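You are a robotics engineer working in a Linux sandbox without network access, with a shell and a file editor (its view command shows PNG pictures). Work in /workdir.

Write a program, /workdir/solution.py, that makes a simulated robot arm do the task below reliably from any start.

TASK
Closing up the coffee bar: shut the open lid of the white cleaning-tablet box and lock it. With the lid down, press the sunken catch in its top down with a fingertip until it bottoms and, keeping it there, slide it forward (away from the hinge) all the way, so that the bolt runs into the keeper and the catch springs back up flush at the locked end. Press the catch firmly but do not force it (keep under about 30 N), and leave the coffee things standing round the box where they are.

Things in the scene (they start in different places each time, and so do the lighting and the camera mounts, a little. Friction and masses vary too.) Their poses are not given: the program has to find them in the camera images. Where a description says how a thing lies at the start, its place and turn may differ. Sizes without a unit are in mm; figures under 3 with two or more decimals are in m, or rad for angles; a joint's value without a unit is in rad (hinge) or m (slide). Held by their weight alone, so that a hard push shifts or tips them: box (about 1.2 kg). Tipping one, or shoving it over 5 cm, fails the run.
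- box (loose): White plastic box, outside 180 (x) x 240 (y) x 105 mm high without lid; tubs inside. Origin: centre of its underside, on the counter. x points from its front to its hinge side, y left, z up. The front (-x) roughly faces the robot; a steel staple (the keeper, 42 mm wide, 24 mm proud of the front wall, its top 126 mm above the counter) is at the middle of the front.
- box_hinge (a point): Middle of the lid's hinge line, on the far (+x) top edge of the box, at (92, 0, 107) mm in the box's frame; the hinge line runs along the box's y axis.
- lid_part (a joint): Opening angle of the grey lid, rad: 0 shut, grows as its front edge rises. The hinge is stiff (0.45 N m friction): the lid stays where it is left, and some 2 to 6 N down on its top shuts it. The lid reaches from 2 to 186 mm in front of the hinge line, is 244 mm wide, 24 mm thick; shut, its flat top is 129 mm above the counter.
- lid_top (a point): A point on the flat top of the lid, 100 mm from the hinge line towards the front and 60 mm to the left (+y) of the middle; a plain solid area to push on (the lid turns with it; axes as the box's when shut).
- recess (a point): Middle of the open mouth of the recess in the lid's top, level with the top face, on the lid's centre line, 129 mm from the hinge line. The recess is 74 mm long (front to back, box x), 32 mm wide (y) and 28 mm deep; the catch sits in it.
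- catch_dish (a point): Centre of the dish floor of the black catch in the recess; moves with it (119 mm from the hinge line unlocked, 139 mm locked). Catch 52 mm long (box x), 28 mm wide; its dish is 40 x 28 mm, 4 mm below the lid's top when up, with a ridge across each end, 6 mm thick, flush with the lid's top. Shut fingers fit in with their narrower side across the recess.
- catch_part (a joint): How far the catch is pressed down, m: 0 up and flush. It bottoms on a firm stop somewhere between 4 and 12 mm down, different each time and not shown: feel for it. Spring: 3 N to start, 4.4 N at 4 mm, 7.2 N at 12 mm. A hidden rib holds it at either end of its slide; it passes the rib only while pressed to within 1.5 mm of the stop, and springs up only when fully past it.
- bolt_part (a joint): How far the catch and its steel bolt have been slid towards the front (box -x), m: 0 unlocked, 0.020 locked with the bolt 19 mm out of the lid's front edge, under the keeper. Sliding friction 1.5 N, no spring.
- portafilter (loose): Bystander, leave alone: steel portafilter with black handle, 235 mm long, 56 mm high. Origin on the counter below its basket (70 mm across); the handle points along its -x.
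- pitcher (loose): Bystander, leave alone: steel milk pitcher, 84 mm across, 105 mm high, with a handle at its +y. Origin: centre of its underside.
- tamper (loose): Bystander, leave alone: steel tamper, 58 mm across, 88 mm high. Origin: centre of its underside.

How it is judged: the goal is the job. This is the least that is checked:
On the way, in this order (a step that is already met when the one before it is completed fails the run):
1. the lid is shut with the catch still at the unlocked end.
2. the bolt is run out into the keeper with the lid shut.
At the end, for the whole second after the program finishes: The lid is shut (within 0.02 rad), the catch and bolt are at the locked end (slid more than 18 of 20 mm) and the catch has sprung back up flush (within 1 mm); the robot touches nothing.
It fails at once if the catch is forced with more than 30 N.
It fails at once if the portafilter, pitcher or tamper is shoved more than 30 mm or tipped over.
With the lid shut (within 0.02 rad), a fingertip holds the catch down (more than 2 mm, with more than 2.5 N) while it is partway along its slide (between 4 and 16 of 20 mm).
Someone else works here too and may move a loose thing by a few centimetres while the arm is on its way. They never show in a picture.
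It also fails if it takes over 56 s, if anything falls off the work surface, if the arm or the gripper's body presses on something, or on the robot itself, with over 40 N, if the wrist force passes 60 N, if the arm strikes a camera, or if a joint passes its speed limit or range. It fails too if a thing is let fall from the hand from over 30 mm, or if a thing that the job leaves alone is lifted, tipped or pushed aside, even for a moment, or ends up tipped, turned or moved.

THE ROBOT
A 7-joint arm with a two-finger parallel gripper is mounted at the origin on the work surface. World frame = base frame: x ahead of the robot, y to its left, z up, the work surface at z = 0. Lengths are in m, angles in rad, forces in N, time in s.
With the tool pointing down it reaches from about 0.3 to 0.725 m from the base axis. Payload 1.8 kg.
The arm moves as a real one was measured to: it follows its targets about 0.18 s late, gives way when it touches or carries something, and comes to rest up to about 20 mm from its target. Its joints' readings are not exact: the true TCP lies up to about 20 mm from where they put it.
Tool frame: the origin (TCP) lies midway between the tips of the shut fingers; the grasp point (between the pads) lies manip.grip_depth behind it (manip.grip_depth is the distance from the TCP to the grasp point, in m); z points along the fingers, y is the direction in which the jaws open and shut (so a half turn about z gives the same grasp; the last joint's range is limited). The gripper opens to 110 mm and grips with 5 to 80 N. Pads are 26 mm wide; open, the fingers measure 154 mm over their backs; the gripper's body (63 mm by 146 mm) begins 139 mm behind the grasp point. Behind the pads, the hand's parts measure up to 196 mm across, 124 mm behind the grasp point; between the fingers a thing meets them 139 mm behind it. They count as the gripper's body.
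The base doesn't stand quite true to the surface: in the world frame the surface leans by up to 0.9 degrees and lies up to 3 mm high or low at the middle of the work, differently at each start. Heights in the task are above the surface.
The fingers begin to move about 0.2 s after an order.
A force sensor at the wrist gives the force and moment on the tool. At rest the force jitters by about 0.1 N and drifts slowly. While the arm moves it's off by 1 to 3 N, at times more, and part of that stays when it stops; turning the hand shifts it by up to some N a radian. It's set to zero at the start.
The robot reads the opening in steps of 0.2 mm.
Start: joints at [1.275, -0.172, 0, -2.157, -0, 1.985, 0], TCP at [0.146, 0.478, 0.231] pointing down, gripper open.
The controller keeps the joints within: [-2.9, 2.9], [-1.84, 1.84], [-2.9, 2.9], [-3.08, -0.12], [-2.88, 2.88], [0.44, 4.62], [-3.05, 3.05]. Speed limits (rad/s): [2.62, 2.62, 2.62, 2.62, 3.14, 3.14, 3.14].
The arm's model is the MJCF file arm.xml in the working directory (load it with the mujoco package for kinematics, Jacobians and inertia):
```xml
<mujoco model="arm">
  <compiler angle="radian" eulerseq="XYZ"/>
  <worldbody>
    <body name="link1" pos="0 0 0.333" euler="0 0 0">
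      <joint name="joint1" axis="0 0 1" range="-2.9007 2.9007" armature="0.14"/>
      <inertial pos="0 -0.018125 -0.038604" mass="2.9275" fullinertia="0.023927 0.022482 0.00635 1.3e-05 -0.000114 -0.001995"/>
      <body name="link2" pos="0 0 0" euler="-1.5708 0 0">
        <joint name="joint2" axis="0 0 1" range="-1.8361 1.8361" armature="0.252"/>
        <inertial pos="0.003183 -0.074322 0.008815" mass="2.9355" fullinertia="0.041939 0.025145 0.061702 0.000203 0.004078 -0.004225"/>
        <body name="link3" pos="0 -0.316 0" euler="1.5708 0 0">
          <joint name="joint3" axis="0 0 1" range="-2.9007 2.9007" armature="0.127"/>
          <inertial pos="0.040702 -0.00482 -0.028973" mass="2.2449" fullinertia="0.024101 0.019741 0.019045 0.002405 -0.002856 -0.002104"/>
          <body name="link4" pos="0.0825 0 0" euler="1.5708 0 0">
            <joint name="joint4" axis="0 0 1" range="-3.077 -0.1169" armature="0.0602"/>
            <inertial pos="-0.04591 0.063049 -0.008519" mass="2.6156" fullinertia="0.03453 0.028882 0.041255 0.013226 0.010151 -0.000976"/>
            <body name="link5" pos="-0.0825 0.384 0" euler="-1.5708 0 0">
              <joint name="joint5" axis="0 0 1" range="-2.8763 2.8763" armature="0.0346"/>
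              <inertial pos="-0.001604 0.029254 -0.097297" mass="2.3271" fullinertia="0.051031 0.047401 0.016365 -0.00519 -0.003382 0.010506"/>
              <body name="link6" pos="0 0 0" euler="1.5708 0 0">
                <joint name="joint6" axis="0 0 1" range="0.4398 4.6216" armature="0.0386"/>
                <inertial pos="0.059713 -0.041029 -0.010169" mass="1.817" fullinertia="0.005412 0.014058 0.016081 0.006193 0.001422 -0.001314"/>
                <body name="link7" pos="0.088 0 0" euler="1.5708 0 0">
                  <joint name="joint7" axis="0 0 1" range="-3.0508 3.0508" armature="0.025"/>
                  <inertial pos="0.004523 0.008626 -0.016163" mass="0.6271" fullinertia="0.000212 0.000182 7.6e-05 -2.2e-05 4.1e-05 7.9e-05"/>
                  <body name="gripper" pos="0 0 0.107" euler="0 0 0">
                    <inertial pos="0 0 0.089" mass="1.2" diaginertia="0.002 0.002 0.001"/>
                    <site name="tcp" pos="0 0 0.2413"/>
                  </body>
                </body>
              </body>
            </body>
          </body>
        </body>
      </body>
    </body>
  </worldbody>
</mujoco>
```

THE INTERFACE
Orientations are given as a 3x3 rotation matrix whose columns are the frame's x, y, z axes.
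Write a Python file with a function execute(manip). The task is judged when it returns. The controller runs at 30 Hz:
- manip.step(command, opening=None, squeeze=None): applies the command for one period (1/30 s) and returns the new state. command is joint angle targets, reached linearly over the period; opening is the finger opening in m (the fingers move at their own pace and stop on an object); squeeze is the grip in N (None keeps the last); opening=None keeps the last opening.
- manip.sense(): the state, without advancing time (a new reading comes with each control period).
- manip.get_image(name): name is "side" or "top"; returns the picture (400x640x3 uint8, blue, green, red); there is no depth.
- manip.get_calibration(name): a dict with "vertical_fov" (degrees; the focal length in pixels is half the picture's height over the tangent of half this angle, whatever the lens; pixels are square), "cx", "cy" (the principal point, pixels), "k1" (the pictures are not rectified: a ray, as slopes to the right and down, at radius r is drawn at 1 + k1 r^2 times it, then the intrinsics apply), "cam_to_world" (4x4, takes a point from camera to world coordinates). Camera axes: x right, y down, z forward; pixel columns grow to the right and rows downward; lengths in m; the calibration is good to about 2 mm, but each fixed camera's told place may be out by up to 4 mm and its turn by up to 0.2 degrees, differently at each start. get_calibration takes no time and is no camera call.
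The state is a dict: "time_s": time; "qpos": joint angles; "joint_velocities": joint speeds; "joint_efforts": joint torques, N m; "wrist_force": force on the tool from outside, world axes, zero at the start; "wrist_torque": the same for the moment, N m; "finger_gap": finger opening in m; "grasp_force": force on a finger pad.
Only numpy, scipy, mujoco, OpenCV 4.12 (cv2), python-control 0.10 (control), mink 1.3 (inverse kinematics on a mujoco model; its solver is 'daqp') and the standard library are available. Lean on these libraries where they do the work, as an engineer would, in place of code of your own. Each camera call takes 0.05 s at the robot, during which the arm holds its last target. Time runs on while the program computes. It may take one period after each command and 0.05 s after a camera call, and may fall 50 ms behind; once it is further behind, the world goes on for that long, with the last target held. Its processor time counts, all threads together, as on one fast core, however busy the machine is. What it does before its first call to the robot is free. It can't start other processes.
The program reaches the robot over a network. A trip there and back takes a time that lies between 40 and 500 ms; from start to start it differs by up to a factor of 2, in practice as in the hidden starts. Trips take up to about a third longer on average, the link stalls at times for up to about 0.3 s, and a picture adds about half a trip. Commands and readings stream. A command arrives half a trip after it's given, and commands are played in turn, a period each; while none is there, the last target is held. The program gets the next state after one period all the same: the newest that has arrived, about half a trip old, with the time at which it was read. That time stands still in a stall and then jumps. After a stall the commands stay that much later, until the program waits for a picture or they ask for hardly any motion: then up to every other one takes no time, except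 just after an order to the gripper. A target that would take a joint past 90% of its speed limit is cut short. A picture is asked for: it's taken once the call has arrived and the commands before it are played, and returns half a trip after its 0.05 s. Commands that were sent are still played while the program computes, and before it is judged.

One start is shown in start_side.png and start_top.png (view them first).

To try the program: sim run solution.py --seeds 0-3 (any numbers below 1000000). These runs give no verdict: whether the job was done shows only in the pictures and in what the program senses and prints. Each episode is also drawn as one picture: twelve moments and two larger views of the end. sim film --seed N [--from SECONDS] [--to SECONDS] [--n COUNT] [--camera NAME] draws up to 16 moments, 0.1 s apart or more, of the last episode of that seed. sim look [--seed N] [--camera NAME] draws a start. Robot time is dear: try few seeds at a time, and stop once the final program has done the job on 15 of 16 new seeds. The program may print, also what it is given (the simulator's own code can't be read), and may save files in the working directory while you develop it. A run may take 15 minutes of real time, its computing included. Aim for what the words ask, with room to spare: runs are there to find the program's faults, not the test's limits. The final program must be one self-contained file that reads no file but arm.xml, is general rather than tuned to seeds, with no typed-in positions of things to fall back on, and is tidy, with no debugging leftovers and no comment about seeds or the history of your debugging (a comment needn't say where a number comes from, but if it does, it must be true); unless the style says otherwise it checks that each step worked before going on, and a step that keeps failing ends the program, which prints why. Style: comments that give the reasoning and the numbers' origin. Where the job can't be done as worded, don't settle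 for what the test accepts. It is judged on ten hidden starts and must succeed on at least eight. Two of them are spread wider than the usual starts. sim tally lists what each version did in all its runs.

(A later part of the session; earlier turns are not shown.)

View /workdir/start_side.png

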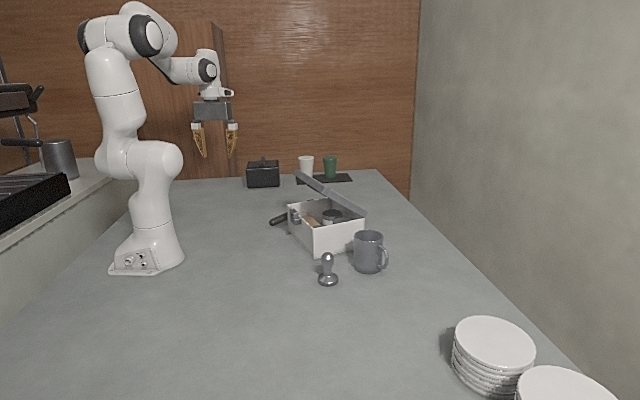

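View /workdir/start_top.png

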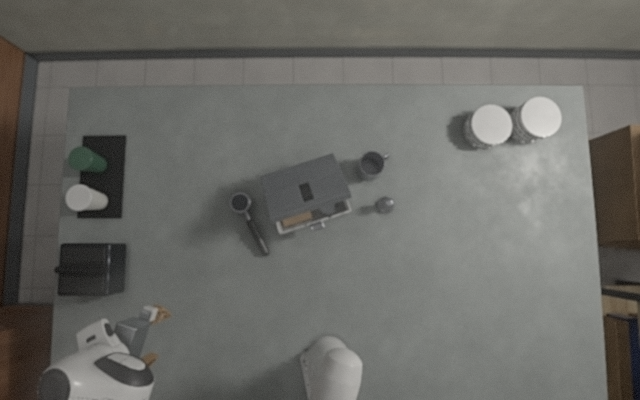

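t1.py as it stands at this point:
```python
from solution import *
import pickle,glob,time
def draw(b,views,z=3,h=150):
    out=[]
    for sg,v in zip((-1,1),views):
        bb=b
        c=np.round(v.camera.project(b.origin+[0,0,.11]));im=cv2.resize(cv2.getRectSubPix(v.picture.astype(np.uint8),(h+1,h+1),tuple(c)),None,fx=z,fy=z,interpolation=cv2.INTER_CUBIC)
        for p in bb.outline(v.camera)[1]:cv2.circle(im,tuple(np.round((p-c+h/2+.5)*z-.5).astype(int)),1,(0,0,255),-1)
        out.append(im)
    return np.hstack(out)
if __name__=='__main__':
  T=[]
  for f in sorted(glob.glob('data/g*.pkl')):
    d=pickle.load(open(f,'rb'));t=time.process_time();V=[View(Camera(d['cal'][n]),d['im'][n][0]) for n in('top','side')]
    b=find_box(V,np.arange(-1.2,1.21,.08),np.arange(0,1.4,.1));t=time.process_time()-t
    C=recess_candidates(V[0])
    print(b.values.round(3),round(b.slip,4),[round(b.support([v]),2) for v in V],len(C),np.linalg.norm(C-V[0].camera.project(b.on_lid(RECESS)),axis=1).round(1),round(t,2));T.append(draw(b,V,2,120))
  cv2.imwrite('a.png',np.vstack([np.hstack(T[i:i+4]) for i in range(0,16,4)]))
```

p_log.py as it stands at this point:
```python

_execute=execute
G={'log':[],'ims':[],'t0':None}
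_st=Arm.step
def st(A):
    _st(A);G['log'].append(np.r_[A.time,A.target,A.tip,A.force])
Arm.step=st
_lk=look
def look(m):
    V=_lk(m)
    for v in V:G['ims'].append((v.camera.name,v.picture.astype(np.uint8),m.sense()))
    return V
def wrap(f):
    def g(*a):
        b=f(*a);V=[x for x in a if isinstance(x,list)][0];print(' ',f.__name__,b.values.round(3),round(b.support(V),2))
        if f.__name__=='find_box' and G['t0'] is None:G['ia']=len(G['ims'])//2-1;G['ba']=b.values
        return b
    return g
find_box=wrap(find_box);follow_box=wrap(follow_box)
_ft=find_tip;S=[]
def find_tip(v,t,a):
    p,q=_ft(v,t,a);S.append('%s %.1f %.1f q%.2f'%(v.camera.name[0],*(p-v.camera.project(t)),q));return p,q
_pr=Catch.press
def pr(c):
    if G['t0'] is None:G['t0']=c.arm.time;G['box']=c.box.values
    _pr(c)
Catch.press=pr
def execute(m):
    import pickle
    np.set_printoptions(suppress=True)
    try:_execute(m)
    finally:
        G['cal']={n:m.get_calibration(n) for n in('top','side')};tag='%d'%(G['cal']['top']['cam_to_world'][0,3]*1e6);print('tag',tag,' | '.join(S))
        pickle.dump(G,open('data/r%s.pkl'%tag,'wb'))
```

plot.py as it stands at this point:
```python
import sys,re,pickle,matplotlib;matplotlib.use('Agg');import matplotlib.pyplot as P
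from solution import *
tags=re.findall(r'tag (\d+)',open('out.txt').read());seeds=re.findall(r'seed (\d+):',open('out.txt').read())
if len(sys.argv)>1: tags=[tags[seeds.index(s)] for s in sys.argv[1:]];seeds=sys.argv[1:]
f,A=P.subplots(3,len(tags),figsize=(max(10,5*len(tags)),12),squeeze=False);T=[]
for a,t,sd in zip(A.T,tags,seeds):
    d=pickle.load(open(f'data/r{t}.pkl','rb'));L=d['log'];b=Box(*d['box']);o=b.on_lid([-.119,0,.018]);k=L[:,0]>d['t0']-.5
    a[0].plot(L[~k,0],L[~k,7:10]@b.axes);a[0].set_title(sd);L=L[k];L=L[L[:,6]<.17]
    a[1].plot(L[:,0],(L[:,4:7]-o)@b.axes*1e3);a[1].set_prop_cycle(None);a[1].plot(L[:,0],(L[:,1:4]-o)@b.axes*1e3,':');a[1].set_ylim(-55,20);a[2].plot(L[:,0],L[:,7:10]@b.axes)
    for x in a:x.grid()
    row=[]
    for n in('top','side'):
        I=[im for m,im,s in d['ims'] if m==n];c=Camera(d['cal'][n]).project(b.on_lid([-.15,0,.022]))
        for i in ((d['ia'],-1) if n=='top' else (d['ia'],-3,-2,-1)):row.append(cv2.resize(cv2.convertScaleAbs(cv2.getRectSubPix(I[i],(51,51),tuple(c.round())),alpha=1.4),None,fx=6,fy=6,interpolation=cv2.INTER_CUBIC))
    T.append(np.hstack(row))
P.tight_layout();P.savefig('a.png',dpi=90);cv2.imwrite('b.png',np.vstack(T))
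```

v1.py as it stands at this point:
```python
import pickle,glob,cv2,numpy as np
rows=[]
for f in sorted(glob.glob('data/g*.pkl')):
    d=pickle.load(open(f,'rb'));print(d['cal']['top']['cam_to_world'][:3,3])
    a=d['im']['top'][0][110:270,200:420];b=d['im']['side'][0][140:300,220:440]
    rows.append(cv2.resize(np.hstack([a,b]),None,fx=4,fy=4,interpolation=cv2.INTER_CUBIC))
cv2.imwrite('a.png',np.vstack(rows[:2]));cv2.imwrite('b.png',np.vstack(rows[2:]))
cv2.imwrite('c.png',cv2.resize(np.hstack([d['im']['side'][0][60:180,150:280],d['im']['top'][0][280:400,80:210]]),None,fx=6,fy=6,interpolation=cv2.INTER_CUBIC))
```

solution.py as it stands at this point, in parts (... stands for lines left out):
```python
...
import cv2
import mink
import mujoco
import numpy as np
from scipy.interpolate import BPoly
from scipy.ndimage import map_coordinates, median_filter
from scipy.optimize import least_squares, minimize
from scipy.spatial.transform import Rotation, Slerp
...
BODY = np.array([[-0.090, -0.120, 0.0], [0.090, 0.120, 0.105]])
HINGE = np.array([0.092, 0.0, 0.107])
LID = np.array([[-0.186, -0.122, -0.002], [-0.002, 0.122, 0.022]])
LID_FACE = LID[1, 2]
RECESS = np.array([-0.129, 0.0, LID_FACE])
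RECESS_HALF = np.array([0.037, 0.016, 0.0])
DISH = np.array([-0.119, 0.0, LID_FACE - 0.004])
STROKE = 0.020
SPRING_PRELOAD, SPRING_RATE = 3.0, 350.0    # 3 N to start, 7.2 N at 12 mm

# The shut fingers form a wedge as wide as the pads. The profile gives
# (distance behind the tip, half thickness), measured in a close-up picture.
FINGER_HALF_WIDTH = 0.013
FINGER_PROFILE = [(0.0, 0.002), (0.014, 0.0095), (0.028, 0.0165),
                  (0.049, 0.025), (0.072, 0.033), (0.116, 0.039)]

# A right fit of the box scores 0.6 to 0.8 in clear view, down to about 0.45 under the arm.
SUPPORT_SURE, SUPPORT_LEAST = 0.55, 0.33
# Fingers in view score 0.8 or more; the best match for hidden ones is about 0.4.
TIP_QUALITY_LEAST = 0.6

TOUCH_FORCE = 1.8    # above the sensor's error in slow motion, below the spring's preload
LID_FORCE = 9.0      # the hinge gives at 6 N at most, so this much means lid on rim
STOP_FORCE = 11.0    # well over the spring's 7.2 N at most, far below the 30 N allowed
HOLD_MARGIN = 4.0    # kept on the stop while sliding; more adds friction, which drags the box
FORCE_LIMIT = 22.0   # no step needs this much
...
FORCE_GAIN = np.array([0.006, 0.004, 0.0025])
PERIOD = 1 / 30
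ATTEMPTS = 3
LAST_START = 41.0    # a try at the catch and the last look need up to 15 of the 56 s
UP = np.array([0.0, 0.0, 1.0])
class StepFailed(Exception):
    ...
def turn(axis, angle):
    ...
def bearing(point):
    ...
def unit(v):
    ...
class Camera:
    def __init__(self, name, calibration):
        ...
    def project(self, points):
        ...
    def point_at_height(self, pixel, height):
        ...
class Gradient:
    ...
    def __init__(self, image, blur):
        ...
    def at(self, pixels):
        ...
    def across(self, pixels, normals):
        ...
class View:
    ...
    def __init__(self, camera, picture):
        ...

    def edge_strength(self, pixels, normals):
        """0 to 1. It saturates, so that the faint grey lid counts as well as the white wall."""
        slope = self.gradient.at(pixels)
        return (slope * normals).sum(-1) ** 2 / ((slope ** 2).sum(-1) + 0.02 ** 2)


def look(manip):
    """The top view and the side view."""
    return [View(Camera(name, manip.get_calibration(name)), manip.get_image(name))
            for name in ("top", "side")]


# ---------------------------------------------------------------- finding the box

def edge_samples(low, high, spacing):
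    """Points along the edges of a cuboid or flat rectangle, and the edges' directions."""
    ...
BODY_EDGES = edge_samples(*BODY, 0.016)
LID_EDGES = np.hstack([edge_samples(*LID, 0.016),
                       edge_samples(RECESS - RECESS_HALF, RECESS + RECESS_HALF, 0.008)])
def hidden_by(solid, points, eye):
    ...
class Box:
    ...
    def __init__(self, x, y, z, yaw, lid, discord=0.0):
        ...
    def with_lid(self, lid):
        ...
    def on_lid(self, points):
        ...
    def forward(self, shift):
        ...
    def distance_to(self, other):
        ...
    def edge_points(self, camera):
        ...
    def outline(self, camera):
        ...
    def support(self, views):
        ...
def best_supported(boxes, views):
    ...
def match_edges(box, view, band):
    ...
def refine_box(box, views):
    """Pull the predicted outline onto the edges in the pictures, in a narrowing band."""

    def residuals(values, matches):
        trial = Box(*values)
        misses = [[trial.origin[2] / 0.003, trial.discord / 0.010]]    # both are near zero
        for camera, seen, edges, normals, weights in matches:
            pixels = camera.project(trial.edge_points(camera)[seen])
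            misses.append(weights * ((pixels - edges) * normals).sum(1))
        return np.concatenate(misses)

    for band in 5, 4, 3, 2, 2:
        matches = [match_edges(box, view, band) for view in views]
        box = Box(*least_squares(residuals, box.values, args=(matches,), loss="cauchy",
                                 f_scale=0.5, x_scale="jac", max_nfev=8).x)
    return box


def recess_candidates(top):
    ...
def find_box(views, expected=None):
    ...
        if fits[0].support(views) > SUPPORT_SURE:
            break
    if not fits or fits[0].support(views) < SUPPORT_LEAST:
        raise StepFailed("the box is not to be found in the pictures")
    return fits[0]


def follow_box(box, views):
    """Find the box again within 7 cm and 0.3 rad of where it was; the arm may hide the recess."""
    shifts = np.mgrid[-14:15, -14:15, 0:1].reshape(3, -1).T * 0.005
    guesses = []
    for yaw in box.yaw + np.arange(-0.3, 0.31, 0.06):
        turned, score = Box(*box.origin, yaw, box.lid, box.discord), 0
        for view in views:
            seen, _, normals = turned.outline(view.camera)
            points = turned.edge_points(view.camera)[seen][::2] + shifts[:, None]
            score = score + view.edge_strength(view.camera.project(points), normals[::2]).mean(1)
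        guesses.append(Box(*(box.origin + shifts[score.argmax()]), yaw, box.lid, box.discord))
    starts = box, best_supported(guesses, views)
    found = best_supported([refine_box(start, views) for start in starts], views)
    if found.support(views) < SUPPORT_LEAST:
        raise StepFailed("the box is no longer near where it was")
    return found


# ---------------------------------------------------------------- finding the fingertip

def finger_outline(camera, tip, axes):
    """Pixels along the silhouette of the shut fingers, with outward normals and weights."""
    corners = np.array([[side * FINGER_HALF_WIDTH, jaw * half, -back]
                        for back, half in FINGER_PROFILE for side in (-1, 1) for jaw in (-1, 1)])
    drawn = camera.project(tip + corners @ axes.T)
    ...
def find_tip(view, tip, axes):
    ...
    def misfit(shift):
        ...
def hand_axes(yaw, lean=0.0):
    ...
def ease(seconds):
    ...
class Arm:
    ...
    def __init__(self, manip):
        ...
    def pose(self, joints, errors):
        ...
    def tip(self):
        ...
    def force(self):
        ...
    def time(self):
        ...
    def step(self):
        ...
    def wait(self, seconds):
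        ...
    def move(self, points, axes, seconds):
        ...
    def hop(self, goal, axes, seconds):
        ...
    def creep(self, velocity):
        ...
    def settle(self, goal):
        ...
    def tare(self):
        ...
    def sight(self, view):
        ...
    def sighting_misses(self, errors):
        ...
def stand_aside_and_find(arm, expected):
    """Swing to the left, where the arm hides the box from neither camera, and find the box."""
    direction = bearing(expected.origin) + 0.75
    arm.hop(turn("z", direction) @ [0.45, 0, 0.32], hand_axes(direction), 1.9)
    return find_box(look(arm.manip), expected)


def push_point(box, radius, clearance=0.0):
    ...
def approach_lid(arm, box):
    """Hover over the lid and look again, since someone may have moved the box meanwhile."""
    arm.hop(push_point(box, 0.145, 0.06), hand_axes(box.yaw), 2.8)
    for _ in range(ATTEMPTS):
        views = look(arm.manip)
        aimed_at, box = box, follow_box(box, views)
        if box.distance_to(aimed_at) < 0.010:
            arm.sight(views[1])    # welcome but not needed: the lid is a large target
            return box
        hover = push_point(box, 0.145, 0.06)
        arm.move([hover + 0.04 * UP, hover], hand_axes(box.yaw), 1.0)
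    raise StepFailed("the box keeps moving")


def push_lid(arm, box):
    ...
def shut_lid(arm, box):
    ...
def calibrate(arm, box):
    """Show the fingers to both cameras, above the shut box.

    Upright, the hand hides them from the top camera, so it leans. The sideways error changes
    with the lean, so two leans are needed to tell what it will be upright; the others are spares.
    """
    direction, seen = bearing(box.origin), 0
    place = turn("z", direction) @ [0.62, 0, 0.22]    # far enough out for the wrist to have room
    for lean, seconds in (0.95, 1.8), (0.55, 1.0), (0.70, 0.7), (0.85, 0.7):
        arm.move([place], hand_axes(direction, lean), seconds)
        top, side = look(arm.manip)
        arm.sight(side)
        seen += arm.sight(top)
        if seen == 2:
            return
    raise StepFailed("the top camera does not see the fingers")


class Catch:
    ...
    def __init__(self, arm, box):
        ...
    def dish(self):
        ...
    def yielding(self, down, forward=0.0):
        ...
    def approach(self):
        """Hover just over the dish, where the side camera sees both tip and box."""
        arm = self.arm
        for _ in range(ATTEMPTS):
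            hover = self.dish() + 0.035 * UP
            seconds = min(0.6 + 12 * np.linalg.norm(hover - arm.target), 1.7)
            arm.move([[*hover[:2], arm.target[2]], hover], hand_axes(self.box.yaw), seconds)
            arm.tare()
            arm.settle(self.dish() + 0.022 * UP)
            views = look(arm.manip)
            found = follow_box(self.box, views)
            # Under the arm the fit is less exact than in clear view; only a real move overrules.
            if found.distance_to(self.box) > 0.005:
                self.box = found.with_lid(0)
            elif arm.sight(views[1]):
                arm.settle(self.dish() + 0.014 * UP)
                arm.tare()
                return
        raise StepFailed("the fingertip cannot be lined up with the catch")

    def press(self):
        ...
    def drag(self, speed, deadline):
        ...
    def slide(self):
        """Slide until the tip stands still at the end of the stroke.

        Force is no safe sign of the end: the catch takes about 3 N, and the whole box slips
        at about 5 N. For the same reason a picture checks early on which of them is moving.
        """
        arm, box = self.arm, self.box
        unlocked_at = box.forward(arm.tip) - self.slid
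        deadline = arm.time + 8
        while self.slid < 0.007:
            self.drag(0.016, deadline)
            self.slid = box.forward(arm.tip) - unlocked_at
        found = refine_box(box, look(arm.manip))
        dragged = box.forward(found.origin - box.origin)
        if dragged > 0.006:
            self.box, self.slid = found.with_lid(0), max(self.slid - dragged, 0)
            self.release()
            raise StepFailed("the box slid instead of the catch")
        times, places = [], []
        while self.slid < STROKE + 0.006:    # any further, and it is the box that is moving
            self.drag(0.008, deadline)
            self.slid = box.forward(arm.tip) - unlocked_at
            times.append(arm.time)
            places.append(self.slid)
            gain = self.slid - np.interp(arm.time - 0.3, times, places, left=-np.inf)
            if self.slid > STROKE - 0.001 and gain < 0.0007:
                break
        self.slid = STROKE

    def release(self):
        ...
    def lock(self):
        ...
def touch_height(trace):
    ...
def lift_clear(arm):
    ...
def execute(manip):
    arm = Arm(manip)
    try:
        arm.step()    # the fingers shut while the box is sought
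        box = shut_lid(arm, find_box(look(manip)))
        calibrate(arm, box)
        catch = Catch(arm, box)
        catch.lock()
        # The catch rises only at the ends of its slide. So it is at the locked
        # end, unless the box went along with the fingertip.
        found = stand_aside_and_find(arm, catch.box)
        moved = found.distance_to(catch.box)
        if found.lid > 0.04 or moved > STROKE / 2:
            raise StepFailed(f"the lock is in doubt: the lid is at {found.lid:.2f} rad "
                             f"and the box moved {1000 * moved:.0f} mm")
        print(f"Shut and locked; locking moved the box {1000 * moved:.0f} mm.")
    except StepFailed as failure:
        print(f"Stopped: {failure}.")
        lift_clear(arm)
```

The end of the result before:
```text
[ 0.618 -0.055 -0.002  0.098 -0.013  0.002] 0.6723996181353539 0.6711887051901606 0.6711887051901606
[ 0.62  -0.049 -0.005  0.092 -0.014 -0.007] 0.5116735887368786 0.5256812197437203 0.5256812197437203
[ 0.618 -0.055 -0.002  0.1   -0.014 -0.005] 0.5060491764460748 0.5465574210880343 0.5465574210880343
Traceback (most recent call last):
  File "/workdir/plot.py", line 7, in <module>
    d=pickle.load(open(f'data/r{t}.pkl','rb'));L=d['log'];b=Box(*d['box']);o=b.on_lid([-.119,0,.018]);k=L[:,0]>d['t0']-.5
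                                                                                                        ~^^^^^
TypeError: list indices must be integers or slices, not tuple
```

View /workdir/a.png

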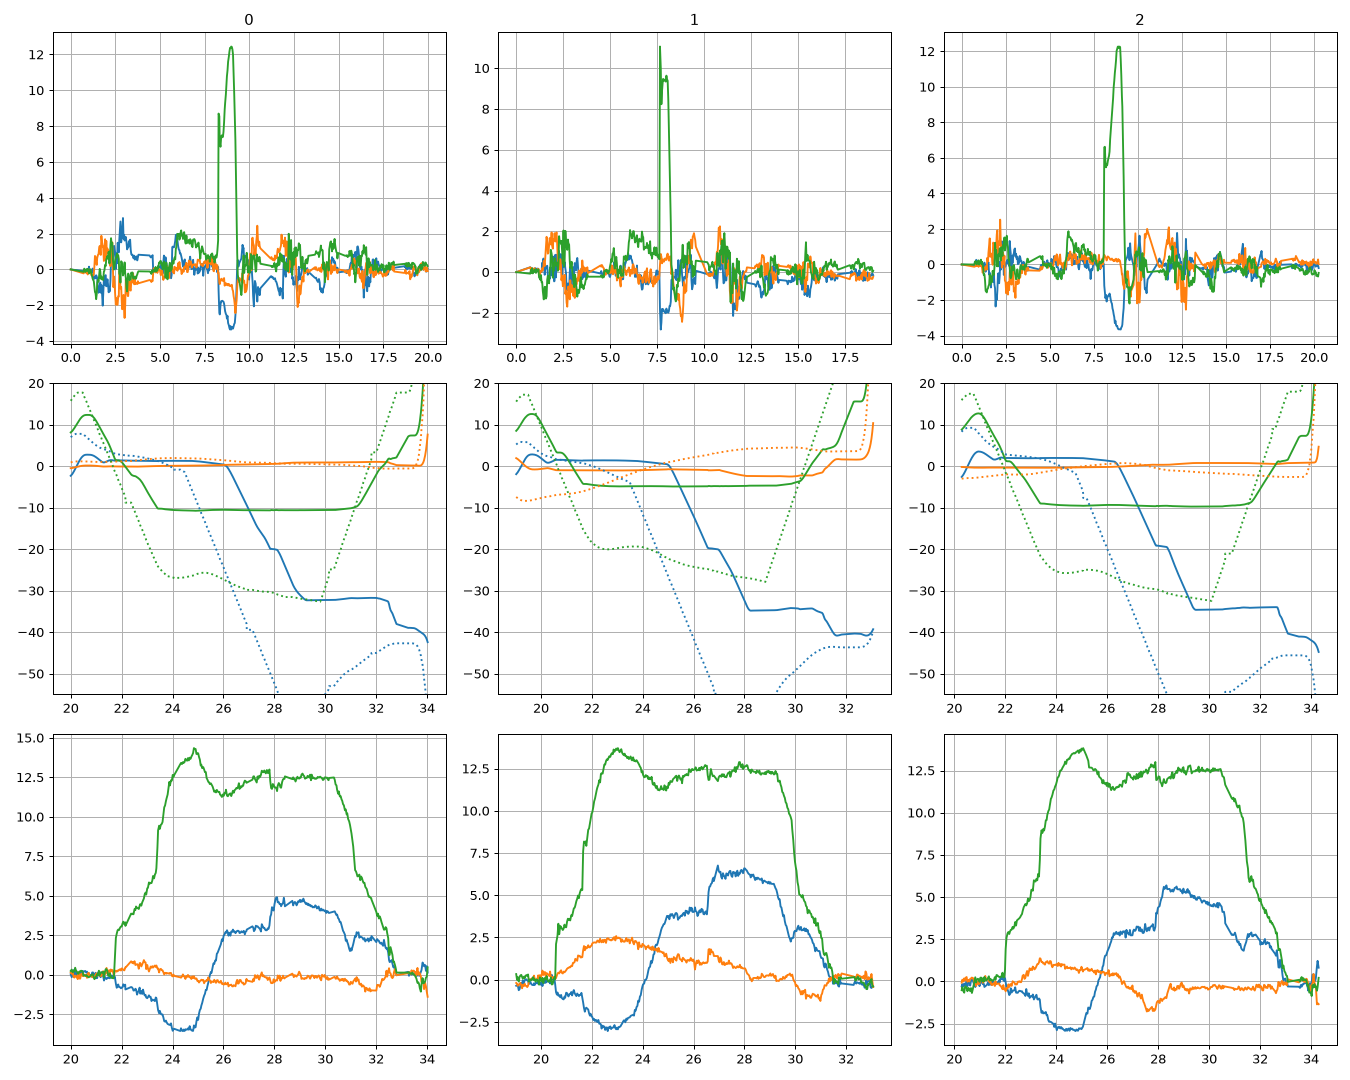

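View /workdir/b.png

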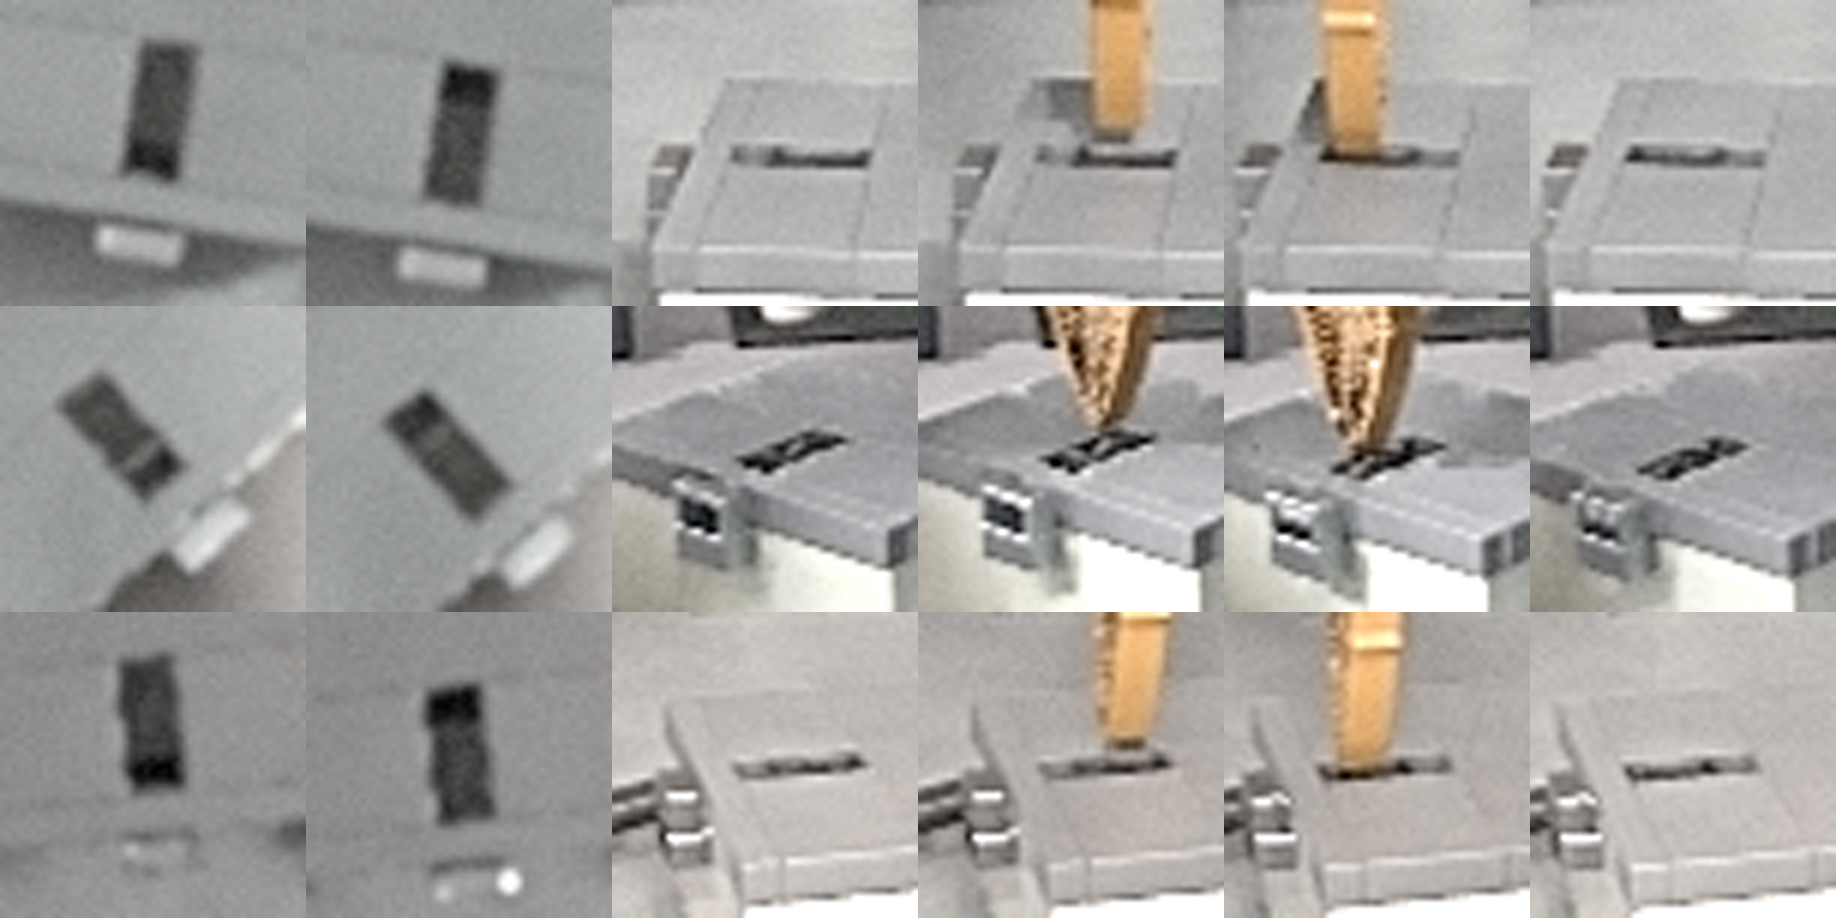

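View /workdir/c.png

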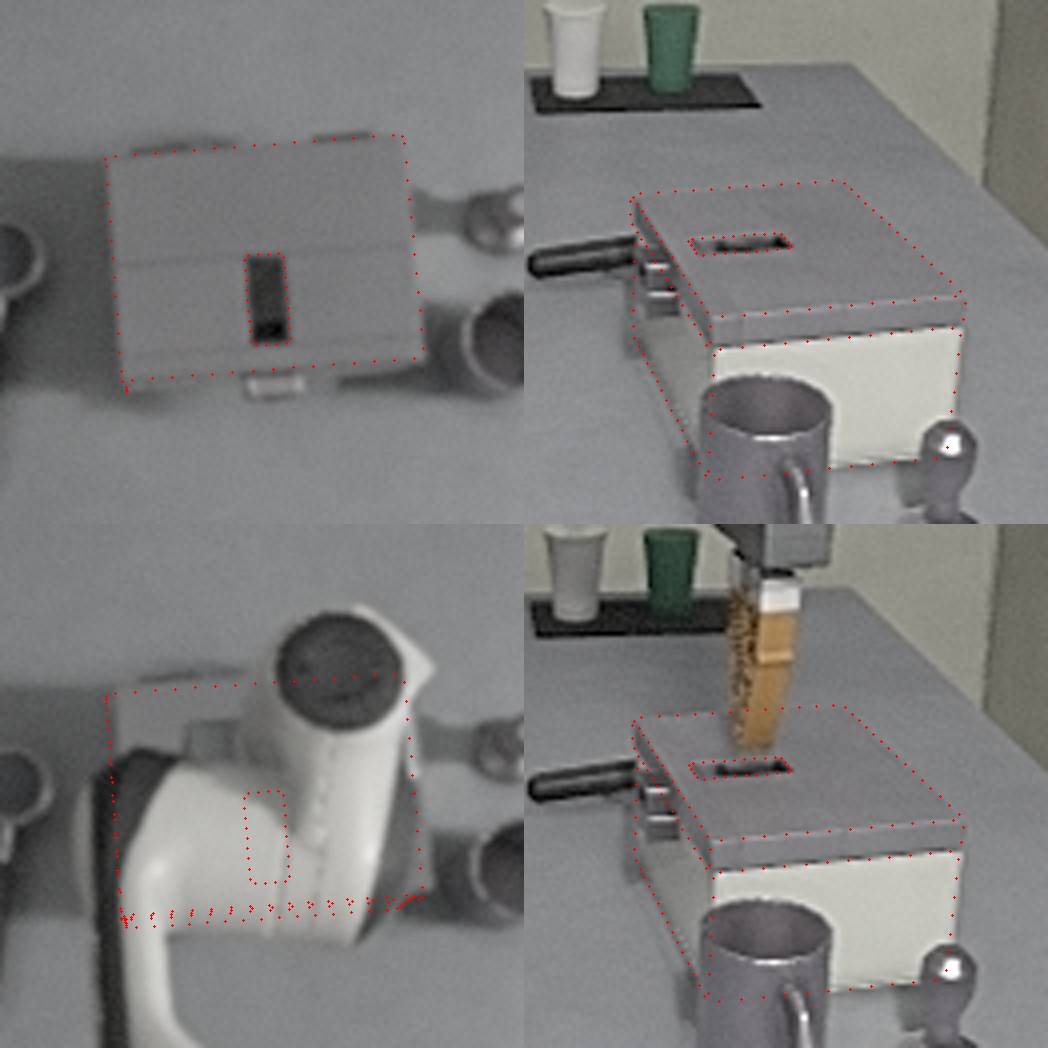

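```bash
cd /workdir; sed -i "s/L=d\['log'\]/L=np.array(d['log'])/" plot.py; python plot.py; python - <<'E'
s=open('solution.py').read()
def rep(a,b):
    global s
    assert s.count(a)==1,a
    s=s.replace(a,b)
rep('''in a narrowing band."""

''','''in a narrowing band."""
    # The height is within some mm of zero. One camera alone cannot tell it
    # from distance, so then it is held at what both cameras gave before.
    height, leeway = (0.0, 0.003) if len(views) > 1 else (box.origin[2], 1e-6)

''')
rep("misses = [[trial.origin[2] / 0.003, trial.discord / 0.010]]    # both are near zero","misses = [[(trial.origin[2] - height) / leeway, trial.discord / 0.010]]")
a=s.index('def follow_box');b=s.index('# ---------------------------------------------------------------- finding the fingertip')
s=s[:a]+'''def follow_box(box, side):
    """Find the box again, within 7 cm and 0.3 rad, while the arm hides it from the top camera."""
    # Along y, the side camera's line of sight, coarser steps will do.
    shifts = np.mgrid[-18:19, -9:10, 0:1].reshape(3, -1).T * [0.004, 0.008, 0]
    guesses = []
    for yaw in box.yaw + np.arange(-0.3, 0.31, 0.04):
        turned = Box(*box.origin, yaw, box.lid)
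        seen, _, normals = turned.outline(side.camera)
        points = turned.edge_points(side.camera)[seen][::2] + shifts[:, None]
        score = side.edge_strength(side.camera.project(points), normals[::2]).mean(1)
        guesses.append(Box(*(box.origin + shifts[score.argmax()]), yaw, box.lid))
    starts = box, best_supported(guesses, [side])
    found = best_supported([refine_box(start, [side]) for start in starts], [side])
    if found.support([side]) < SUPPORT_LEAST:
        raise StepFailed("the box is no longer near where it was")
    return found


'''+s[b:]
rep('''def look(manip):
    """The top view and the side view."""
    return [View(Camera(name, manip.get_calibration(name)), manip.get_image(name))
            for name in ("top", "side")]
''','''def look(manip, name):
    return View(Camera(name, manip.get_calibration(name)), manip.get_image(name))


def look_both(manip):
    return [look(manip, "top"), look(manip, "side")]
''')
rep("find_box(look(arm.manip), expected)","find_box(look_both(arm.manip), expected)")
rep("top, side = look(arm.manip)","top, side = look_both(arm.manip)")
rep("find_box(look(manip))","find_box(look_both(manip))")
rep("refine_box(box, look(arm.manip))",'follow_box(box, look(arm.manip, "side"))')
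s=s.replace("views = look(arm.manip)",'side = look(arm.manip, "side")').replace("arm.sight(views[1])","arm.sight(side)").replace("follow_box(box, views)","follow_box(box, side)")
rep('''            found = follow_box(self.box, views)
            # Under the arm the fit is less exact than in clear view; only a real move overrules.
            if found.distance_to(self.box) > 0.005:
                self.box = found.with_lid(0)
''','''            found = follow_box(self.box, side)
            # One camera is less exact than two, so only a clear move overrules them.
            if found.distance_to(self.box) > 0.008:
                self.box = found.with_lid(0)
''')
rep("# A right fit of the box scores 0.6 to 0.8 in clear view, down to about 0.45 under the arm.","# A right fit of the box scores about 0.6 to 0.8, or down to 0.5 in one camera alone.")
open('solution.py','w').write(s)
s=open('p_log.py').read()
rep('''def look(m):
    V=_lk(m)
    for v in V:G''','''def look(m,n):
    V=_lk(m,n)
    for v in [V]:G''')
rep("V=[x for x in a if isinstance(x,list)][0]","V=a[0] if isinstance(a[0],list) else [a[1]]")
rep("G['ia']=len(G['ims'])//2-1","G['ia']=len(G['ims'])-2")
open('p_log.py','w').write(s)
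E
cat > t4.py <<'E'
from t1 import *
import re
np.set_printoptions(suppress=True);rng=np.random.default_rng(0)
def test(b,v):
    E=[]
    for k in range(8):
        p=rng.uniform(-1,1,6)*[.05,.05,0,.2,0,0]*(k>0);t=time.process_time();f=follow_box(Box(*(b.values+p)),v);t=time.process_time()-t;E.append(f.distance_to(b)*1e3)
    print(np.round(E,1),round(f.support([v]),2),round(t,2))
for t in re.findall(r'tag (\d+)',open('out.txt').read()):
    d=pickle.load(open(f'data/r{t}.pkl','rb'));test(Box(*d['ba']).with_lid(0),View(Camera('side',d['cal']['side']),d['ims'][11][1]))
for f in sorted(glob.glob('data/g*.pkl')):
    d=pickle.load(open(f,'rb'));V=[View(Camera(n,d['cal'][n]),d['im'][n][0]) for n in('top','side')];test(find_box(V),V[1])
E
python t4.py
python - <<'E'
s=open('/workdir/plot.py').read()
a=s.index("    for n in('top','side'):");b=s.index("    T.append")
s=s[:a]+'''    for i in (d['ia'],-2,d['ia']+1,-4,-3,-1):
        n,im,_=d['ims'][i];c=Camera(n,d['cal'][n]).project(b.on_lid([-.15,0,.022]))
        row.append(cv2.resize(cv2.convertScaleAbs(cv2.getRectSubPix(im,(51,45),tuple(c.round())),alpha=1.4),None,fx=5,fy=5,interpolation=cv2.INTER_CUBIC))
    cv2.putText(row[0],sd,(4,20),0,.7,(0,0,255),2)
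'''+s[b:]
open('/workdir/plot2.py','w').write(s)
E
sed -i "s/Camera(d/Camera(n,d/" plot.py; python plot.py
```

View /workdir/a.png

View /workdir/b.png

```text
[1.5 1.5 1.4 1.4 1.4 1.4 1.6 1.4] 0.6 0.21
[1.  0.9 1.  0.9 1.2 1.1 1.  1. ] 0.68 0.19
[5.1 4.9 4.8 4.9 1.8 4.9 4.9 5. ] 0.7 0.17
[3.2 2.7 2.7 2.8 3.  2.8 3.1 2.9] 0.75 0.19
[1.2 1.3 1.2 1.5 1.3 1.3 1.1 1.3] 0.65 0.18
[1.5 1.5 1.5 1.6 1.5 1.5 1.7 1.6] 0.68 0.22
[0.4 0.4 0.4 0.3 0.4 0.4 0.4 0.4] 0.74 0.19
[1.2 0.6 0.8 1.3 0.7 0.3 1.7 0.5] 0.61 0.21
[2.6 2.7 2.5 2.6 2.5 2.6 2.6 2.6] 0.81 0.19
[1.  0.7 0.9 0.8 0.9 0.9 0.9 0.9] 0.76 0.2
[1.2 1.2 1.2 1.2 1.1 1.2 1.1 1.1] 0.72 0.2
[5.  4.9 5.  5.1 5.1 5.  5.  5. ] 0.76 0.18
[2.9 2.8 2.9 3.1 2.9 3.1 2.9 2.9] 0.72 0.23
[0.3 0.3 0.2 0.2 0.2 0.2 0.2 0.2] 0.6 0.21
[0.  1.  0.9 0.9 1.  0.9 0.9 0.9] 0.64 0.2
[1.  1.3 1.1 1.1 1.1 1.3 1.1 1.1] 0.7 0.18
[2.6 2.5 2.5 2.5 2.6 2.4 2.5 2.7] 0.68 0.22
[ 0.  13.9 14.2  3.1  3.2 14.   3.3 13.5] 0.62 0.21
[0.4 0.6 0.6 0.5 0.5 0.5 0.5 0.4] 0.65 0.19
[1.4 1.4 1.4 1.3 1.4 1.3 1.3 1.4] 0.84 0.21
[0.6 0.6 0.6 0.6 0.6 0.6 0.6 0.7] 0.79 0.19
Traceback (most recent call last):
  File "/workdir/plot.py", line 13, in <module>
    I=[im for m,im,s in d['ims'] if m==n];c=Camera(d['cal'][n]).project(b.on_lid([-.15,0,.022]))
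                                            ~~~~~~^^^^^^^^^^^^^
TypeError: Camera.__init__() missing 1 required positional argument: 'calibration'
```

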